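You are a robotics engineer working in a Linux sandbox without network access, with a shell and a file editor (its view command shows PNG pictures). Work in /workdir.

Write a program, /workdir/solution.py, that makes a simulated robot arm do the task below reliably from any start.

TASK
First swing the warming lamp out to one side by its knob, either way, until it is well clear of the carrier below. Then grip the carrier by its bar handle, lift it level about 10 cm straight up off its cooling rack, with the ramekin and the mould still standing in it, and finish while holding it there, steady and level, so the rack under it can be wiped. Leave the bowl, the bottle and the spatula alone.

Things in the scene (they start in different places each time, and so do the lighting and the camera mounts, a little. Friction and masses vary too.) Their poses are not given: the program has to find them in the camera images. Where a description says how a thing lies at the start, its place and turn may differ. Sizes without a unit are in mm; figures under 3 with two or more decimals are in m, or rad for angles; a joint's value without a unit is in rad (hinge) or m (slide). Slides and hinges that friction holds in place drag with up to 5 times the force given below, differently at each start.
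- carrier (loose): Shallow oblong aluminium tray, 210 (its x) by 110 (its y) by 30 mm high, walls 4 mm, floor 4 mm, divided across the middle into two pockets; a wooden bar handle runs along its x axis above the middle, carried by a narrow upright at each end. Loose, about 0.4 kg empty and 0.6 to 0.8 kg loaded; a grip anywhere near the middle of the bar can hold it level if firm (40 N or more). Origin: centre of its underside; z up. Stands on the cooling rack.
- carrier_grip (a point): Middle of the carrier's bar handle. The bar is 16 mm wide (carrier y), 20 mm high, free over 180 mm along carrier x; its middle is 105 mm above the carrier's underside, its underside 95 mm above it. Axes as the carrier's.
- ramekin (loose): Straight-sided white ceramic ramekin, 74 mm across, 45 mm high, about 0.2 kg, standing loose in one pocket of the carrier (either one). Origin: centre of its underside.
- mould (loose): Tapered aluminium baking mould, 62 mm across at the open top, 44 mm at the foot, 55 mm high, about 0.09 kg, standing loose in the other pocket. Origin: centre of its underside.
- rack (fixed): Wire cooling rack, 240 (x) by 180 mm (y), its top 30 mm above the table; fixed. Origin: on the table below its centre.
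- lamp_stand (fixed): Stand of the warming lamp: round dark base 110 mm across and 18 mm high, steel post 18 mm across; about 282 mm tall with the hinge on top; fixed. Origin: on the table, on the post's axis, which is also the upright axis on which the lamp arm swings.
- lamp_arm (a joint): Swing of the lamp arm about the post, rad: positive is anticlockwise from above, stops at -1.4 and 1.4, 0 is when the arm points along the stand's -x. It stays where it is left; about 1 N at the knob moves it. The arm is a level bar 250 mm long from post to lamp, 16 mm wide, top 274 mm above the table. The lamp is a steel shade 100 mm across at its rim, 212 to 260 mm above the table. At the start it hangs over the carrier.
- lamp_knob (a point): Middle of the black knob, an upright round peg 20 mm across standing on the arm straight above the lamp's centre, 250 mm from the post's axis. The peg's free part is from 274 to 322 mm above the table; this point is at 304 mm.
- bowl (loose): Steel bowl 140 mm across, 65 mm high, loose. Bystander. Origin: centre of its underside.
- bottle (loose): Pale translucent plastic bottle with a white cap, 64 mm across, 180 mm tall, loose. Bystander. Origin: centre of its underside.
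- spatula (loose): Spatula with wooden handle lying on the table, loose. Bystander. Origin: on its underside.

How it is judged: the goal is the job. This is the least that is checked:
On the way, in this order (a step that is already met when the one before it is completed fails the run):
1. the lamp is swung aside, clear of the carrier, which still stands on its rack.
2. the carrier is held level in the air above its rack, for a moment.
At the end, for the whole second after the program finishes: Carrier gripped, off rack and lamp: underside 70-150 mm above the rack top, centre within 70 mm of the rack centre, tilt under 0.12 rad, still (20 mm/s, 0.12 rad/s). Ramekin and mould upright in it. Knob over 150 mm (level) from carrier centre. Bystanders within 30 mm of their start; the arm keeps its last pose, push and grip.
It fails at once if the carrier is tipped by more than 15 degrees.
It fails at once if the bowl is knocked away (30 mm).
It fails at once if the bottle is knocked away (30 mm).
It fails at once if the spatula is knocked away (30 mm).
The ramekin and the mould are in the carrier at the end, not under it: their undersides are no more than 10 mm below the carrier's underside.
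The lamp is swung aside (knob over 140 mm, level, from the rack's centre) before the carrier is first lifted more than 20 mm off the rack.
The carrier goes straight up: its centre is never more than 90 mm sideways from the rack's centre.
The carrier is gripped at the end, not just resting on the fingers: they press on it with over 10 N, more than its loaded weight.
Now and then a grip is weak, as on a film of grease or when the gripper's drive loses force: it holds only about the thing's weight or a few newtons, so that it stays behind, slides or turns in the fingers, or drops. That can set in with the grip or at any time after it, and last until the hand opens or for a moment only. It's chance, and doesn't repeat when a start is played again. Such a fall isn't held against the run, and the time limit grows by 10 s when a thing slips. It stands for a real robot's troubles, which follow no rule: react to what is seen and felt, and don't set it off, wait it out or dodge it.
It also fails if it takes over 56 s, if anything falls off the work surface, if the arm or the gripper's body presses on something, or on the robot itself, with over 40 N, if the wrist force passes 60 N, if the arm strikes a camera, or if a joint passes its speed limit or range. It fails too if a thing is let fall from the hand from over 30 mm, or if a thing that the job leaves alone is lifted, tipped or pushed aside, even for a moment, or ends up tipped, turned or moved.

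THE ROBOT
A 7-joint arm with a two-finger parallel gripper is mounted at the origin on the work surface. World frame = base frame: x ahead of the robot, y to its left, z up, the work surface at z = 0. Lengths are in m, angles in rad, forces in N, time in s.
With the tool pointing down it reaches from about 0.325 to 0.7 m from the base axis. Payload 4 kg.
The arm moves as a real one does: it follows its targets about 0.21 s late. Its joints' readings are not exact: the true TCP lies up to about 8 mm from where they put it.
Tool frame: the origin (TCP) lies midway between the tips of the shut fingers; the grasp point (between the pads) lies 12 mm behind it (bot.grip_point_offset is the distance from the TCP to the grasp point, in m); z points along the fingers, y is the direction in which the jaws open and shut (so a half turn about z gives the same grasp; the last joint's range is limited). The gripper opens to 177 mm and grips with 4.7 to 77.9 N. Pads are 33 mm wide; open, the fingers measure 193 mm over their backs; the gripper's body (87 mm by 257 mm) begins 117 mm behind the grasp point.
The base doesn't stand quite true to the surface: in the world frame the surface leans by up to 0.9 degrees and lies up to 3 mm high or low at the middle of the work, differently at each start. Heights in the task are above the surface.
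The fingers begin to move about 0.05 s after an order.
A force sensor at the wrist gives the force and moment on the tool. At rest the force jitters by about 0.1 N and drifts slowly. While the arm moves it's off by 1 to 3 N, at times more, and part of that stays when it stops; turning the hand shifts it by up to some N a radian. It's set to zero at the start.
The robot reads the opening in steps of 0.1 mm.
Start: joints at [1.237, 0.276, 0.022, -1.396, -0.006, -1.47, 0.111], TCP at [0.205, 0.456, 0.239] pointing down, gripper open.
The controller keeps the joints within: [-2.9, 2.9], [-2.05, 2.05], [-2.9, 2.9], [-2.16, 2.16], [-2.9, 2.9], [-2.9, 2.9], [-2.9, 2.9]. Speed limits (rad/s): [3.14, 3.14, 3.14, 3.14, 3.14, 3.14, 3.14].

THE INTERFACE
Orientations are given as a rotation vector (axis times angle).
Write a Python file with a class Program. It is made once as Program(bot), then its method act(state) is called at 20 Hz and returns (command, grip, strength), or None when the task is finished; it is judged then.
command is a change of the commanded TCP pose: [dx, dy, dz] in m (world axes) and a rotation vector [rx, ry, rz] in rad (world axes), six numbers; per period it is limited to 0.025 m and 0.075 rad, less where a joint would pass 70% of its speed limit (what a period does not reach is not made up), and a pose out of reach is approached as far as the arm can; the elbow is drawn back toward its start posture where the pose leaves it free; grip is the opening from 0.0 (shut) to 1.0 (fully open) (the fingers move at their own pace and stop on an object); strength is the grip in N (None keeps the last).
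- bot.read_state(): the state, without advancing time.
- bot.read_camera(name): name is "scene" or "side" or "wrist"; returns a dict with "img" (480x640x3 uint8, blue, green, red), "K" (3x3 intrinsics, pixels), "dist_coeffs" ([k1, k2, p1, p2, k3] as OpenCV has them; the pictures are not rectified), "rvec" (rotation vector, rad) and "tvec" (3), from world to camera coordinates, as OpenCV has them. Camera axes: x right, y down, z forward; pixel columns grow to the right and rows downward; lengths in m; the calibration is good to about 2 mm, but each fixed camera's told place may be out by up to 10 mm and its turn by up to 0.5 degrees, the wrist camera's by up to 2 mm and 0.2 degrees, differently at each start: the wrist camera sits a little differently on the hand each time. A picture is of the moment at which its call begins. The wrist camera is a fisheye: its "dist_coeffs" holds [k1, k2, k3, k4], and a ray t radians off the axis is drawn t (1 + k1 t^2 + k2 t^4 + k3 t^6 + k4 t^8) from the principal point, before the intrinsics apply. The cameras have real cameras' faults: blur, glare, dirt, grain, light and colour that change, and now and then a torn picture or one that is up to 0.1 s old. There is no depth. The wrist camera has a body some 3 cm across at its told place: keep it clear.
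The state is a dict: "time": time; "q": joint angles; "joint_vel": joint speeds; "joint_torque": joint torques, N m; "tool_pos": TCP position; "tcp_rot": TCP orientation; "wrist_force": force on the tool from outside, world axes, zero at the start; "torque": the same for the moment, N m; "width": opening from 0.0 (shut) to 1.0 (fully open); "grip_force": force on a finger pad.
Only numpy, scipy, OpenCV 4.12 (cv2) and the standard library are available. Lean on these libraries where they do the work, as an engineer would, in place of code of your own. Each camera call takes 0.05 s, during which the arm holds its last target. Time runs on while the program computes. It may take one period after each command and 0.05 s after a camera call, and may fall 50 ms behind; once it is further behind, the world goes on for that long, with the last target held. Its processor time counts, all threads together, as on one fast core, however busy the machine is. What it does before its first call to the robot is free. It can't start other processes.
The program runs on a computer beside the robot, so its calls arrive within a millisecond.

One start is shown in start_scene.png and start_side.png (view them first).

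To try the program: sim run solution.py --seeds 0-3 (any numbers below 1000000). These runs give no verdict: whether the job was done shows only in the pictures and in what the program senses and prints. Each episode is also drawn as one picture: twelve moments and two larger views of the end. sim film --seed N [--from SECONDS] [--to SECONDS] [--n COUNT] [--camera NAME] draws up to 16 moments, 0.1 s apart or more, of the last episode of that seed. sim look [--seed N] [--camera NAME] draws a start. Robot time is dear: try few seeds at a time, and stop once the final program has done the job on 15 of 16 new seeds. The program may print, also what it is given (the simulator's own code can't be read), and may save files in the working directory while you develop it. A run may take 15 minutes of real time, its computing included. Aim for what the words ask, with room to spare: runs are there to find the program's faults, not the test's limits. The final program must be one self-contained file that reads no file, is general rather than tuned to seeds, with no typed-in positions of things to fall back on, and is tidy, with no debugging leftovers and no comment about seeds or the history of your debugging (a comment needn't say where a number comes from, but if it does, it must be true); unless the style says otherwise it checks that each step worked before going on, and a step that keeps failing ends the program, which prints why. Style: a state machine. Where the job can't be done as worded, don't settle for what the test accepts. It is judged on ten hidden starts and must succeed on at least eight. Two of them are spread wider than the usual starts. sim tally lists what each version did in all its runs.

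View /workdir/start_scene.png

View /workdir/start_side.png

```bash
cd /workdir; ls -la; sim --help; sim run --help; sim look --help; nproc; python3 -c "import cv2,scipy,numpy;print(cv2.__version__,scipy.__version__,numpy.__version__)"
```

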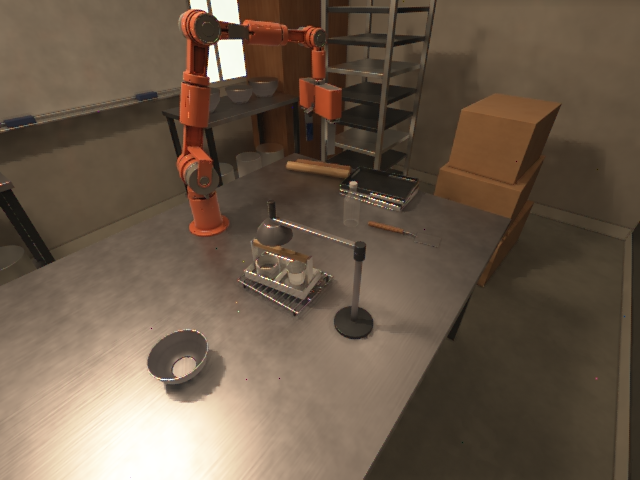

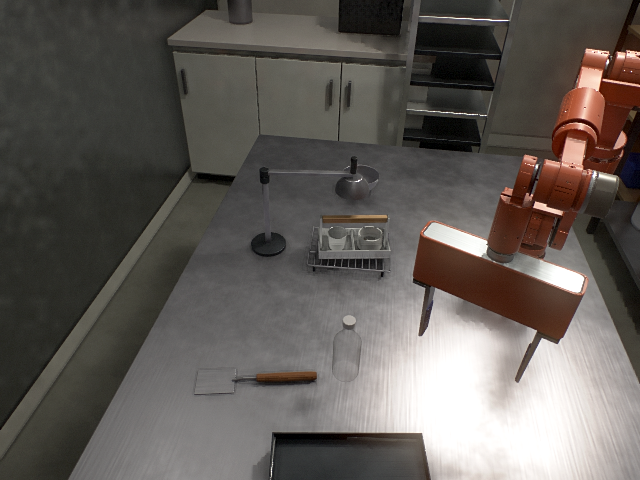

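```text
total 728
drwxr-xr-x  3 agent agent   4096 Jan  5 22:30 .
drwxr-xr-x 23 root  root    4096 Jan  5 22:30 ..
drwxr-xr-x  2 agent agent   4096 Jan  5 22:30 pics
-rw-r--r--  1 agent agent 308784 Jan  1  1970 start_scene.png
-rw-r--r--  1 agent agent 418223 Jan  1  1970 start_side.png
usage: sim [-h] {run,look,film,tally} ...

positional arguments:
  {run,look,film,tally}

options:
  -h, --help            show this help message and exit
usage: sim run [-h] [--seeds SEEDS] [--film] program

positional arguments:
  program

options:
  -h, --help     show this help message and exit
  --seeds SEEDS
  --film
usage: sim look [-h] [--seed SEED] [--camera CAMERA]

options:
  -h, --help       show this help message and exit
  --seed SEED
  --camera CAMERA
4
4.12.0 1.16.1 2.3.5
```

```bash
cd /workdir; for s in 1 2 3 4 5 6; do sim look --seed $s; done; sim look --seed 1 --camera wrist; ls pics
```

```text
picture: /workdir/pics/look_1.png
picture: /workdir/pics/look_2.png
picture: /workdir/pics/look_3.png
picture: /workdir/pics/look_4.png
picture: /workdir/pics/look_5.png
picture: /workdir/pics/look_6.png
picture: /workdir/pics/look_7.png
look_1.png
look_2.png
look_3.png
look_4.png
look_5.png
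look_6.png
look_7.png
```

```bash
cd /workdir; python3 -c "
import cv2,numpy as np
I=[cv2.imread(f'pics/look_{i}.png') for i in range(1,8)]
print([i.shape for i in I])
cv2.imwrite('m.png',np.vstack([np.hstack(I[0:3]),np.hstack(I[3:6])]))"
```

View /workdir/m.png

View /workdir/pics/look_7.png

```text
[(480, 640, 3), (480, 640, 3), (480, 640, 3), (480, 640, 3), (480, 640, 3), (480, 640, 3), (480, 640, 3)]
```

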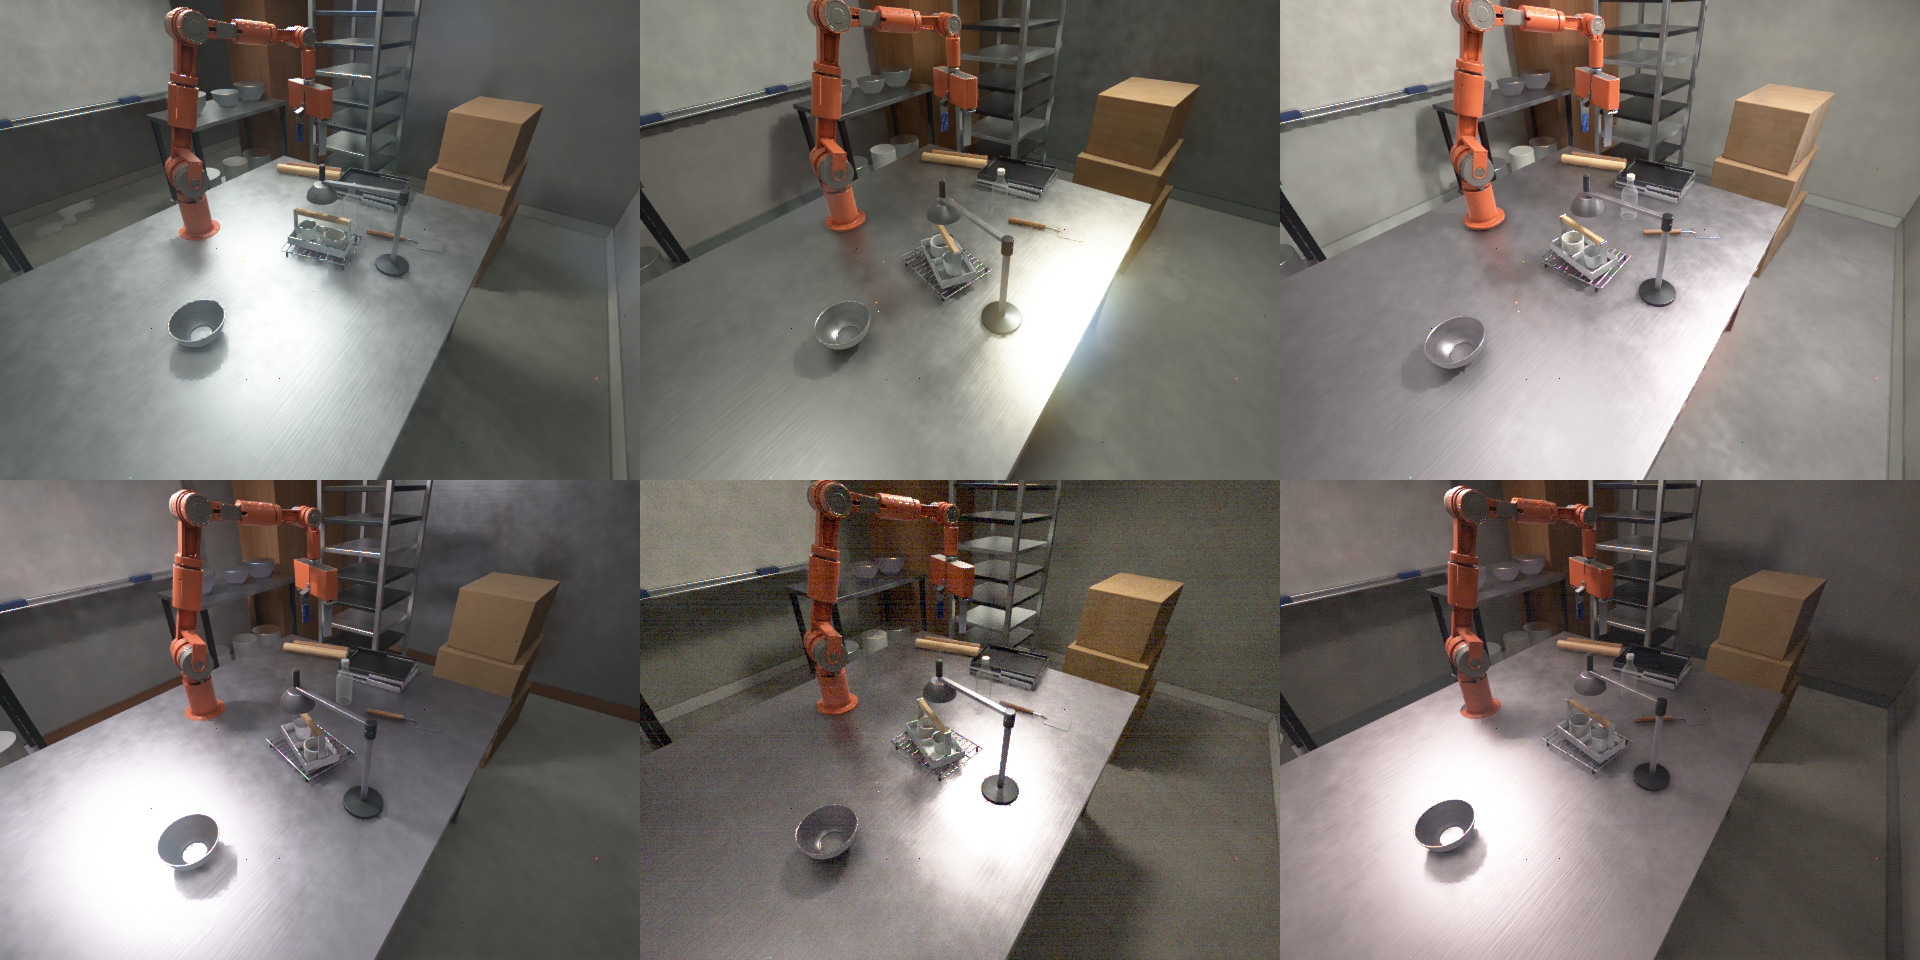

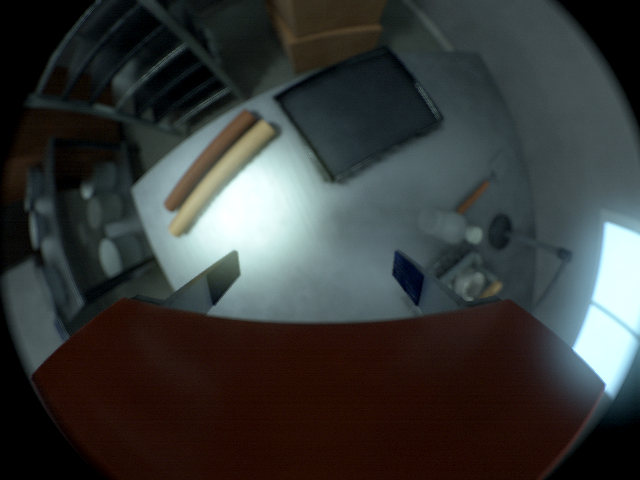

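```bash
cd /workdir; mkdir -p data; cat > probe.py <<'E'
import numpy as np, pickle, time
class Program:
    def __init__(s,bot):
        s.bot=bot
    def act(s,st):
        d={n:[s.bot.read_camera(n) for _ in range(3)] for n in('scene','side','wrist')}
        d['st']=st
        key='%08x'%(hash(tuple(np.ravel(d['scene'][0]['tvec'])))&0xffffffff)
        pickle.dump(d,open(f'/workdir/data/s_{key}.pkl','wb'))
        print(key,s.bot.grip_point_offset)
        return None
E
time sim run probe.py --seeds 0-11; ls data pics
```

```text
seed 0: ran (1.75 s)
  peaks (forces smoothed over 0.04 s; joint_speed as a share of its limit): {'wrist_N': 0.02, 'joint_speed': 0.0}
  printed:
    fa34fd9b 0.0115
seed 1: ran (1.75 s)
  peaks (forces smoothed over 0.04 s; joint_speed as a share of its limit): {'wrist_N': 0.51, 'joint_speed': 0.0}
  printed:
    73fb7a60 0.0115
seed 2: ran (1.75 s)
  peaks (forces smoothed over 0.04 s; joint_speed as a share of its limit): {'wrist_N': 0.61, 'joint_speed': 0.0}
  printed:
    f2c9c8bd 0.0115
seed 3: ran (1.75 s)
  peaks (forces smoothed over 0.04 s; joint_speed as a share of its limit): {'wrist_N': 0.72, 'joint_speed': 0.0}
  printed:
    69ea673d 0.0115
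seed 4: ran (1.75 s)
  peaks (forces smoothed over 0.04 s; joint_speed as a share of its limit): {'wrist_N': 0.31, 'joint_speed': 0.0}
  printed:
    1a442e6c 0.0115
seed 5: ran (1.75 s)
  peaks (forces smoothed over 0.04 s; joint_speed as a share of its limit): {'wrist_N': 0.02, 'joint_speed': 0.0}
  printed:
    23bea75a 0.0115
seed 6: ran (1.75 s)
  peaks (forces smoothed over 0.04 s; joint_speed as a share of its limit): {'wrist_N': 0.53, 'joint_speed': 0.0}
  printed:
    a13c5be9 0.0115
seed 7: ran (1.75 s)
  peaks (forces smoothed over 0.04 s; joint_speed as a share of its limit): {'wrist_N': 0.08, 'joint_speed': 0.0}
  printed:
    0456d413 0.0115
seed 8: ran (1.75 s)
  peaks (forces smoothed over 0.04 s; joint_speed as a share of its limit): {'wrist_N': 0.27, 'joint_speed': 0.0}
  printed:
    a4b1e022 0.0115
seed 9: ran (1.75 s)
  peaks (forces smoothed over 0.04 s; joint_speed as a share of its limit): {'wrist_N': 0.37, 'joint_speed': 0.0}
  printed:
    31915329 0.0115
seed 10: ran (1.75 s)
  peaks (forces smoothed over 0.04 s; joint_speed as a share of its limit): {'wrist_N': 0.25, 'joint_speed': 0.0}
  printed:
    bb22aba8 0.0115
seed 11: ran (1.75 s)
  peaks (forces smoothed over 0.04 s; joint_speed as a share of its limit): {'wrist_N': 0.12, 'joint_speed': 0.0}
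  printed:
    63b081c8 0.0115
12 run
data:
s_0456d413.pkl
s_1a442e6c.pkl
s_23bea75a.pkl
s_31915329.pkl
s_63b081c8.pkl
s_69ea673d.pkl
s_73fb7a60.pkl
s_a13c5be9.pkl
s_a4b1e022.pkl
s_bb22aba8.pkl
s_f2c9c8bd.pkl
s_fa34fd9b.pkl

pics:
look_1.png
look_2.png
look_3.png
look_4.png
look_5.png
look_6.png
look_7.png

real	0m30.275s
user	0m0.033s
sys	0m0.008s
```

```bash
cd /workdir; i=0; for k in fa34fd9b 73fb7a60 f2c9c8bd 69ea673d 1a442e6c 23bea75a a13c5be9 0456d413 a4b1e022 31915329 bb22aba8 63b081c8; do mv data/s_$k.pkl data/start_$i.pkl; i=$((i+1)); done
python3 -c "
import pickle,numpy as np,cv2
from scipy.spatial.transform import Rotation as R
np.set_printoptions(precision=4,suppress=True)
for s in (0,1):
  d=pickle.load(open(f'data/start_{s}.pkl','rb'));print(d['st'])
  Rt=R.from_rotvec(d['st']['tcp_rot']).as_matrix();print(Rt)
  for n in('scene','side','wrist'):
    c=d[n][0];Rc=cv2.Rodrigues(np.array(c['rvec']))[0];C=-Rc.T@c['tvec'];print(n,list(c),c['K'],c['dist_coeffs'],C,Rc[2])
  print(Rt.T@(C-d['st']['tool_pos']),Rt.T@Rc.T)
D=[pickle.load(open(f'data/start_{s}.pkl','rb')) for s in range(12)]
I=[d['side'][0]['img'] for d in D]
cv2.imwrite('m.png',np.vstack([np.hstack(I[i:i+3]) for i in range(0,12,3)]))
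I=[cv2.resize(d['scene'][0]['img'][140:380,180:500],None,fx=2,fy=2,interpolation=cv2.INTER_CUBIC) for d in D]
cv2.imwrite('m2.png',np.vstack([np.hstack(I[i:i+3]) for i in range(0,12,3)]))
"
```

View /workdir/m.png

View /workdir/m2.png

```text
{'time': 0.0, 'q': array([ 1.2383,  0.2757,  0.0261, -1.3963, -0.0062, -1.4679,  0.1119]), 'joint_vel': array([-0.0015, -0.0009, -0.0012,  0.0007,  0.0004,  0.0012, -0.0003]), 'joint_torque': array([ -0.1209, -28.7811,  -0.7684,  15.4044,  -1.6137,   0.0002,
         0.0319]), 'tool_pos': array([0.2033, 0.4578, 0.2384]), 'tcp_rot': array([-2.633 , -1.7104, -0.0012]), 'wrist_force': array([0., 0., 0.]), 'torque': array([-0.0014, -0.0009, -0.002 ]), 'grip_force': 0.0, 'width': 0.9999098083427284}
[[ 0.4065  0.9136 -0.0003]
 [ 0.9136 -0.4065  0.002 ]
 [ 0.0017 -0.0011 -1.    ]]
scene ['img', 'K', 'dist_coeffs', 'rvec', 'tvec'] [[327.9556   0.     319.5   ]
 [  0.     327.9556 239.5   ]
 [  0.       0.       1.    ]] [-0.0058  0.0002  0.      0.      0.    ] [ 0.9943 -0.5973  0.735 ] [-0.4663  0.6482 -0.6019]
side ['img', 'K', 'dist_coeffs', 'rvec', 'tvec'] [[489.59   0.   316.41]
 [  0.   489.59 217.19]
 [  0.     0.     1.  ]] [0. 0. 0. 0. 0.] [0.4243 1.0837 0.9706] [ 0.1166 -0.8082 -0.5773]
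wrist ['img', 'K', 'dist_coeffs', 'rvec', 'tvec'] [[213.    0.  319.5]
 [  0.  213.1 239.5]
 [  0.    0.    1. ]] [-0.0129 -0.0052  0.      0.    ] [0.2405 0.5292 0.4621] [-0.0969 -0.2136 -0.9721]
[ 0.0807  0.0047 -0.2237] [[ 0.0009 -0.9717 -0.2361]
 [ 1.      0.0011 -0.0006]
 [ 0.0008 -0.2361  0.9717]]
{'time': 0.0, 'q': array([ 1.239 ,  0.2757,  0.0261, -1.3963, -0.004 , -1.4695,  0.1108]), 'joint_vel': array([ 0.0021, -0.0008,  0.0039,  0.0015,  0.0033,  0.0014,  0.0015]), 'joint_torque': array([ -0.3392, -28.2669,  -1.0681,  15.5101,  -1.0195,   0.0893,
         0.031 ]), 'tool_pos': array([0.202 , 0.4576, 0.2382]), 'tcp_rot': array([-2.6311, -1.712 ,  0.003 ]), 'wrist_force': array([0., 0., 0.]), 'torque': array([ 0.002 , -0.0046,  0.0014]), 'grip_force': 0.0, 'width': 0.9999098083427284}
[[ 0.4051  0.9143 -0.003 ]
 [ 0.9143 -0.4051  0.0011]
 [-0.0002 -0.0032 -1.    ]]
scene ['img', 'K', 'dist_coeffs', 'rvec', 'tvec'] [[327.9556   0.     319.5   ]
 [  0.     327.9556 239.5   ]
 [  0.       0.       1.    ]] [-0.0058  0.0002  0.      0.      0.    ] [ 1.0072 -0.6108  0.6902] [-0.4761  0.6734 -0.5655]
side ['img', 'K', 'dist_coeffs', 'rvec', 'tvec'] [[489.59   0.   316.41]
 [  0.   489.59 217.19]
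 [  0.     0.     1.  ]] [0. 0. 0. 0. 0.] [0.4358 1.1065 0.9744] [ 0.1058 -0.8118 -0.5743]
wrist ['img', 'K', 'dist_coeffs', 'rvec', 'tvec'] [[213.    0.  319.5]
 [  0.  213.1 239.5]
 [  0.    0.    1. ]] [-0.0129 -0.0052  0.      0.    ] [0.2397 0.5292 0.4619] [-0.0991 -0.2146 -0.9717]
[ 0.0807  0.0048 -0.2237] [[ 0.0009 -0.9717 -0.2361]
 [ 1.      0.001  -0.0006]
 [ 0.0008 -0.2361  0.9717]]
```

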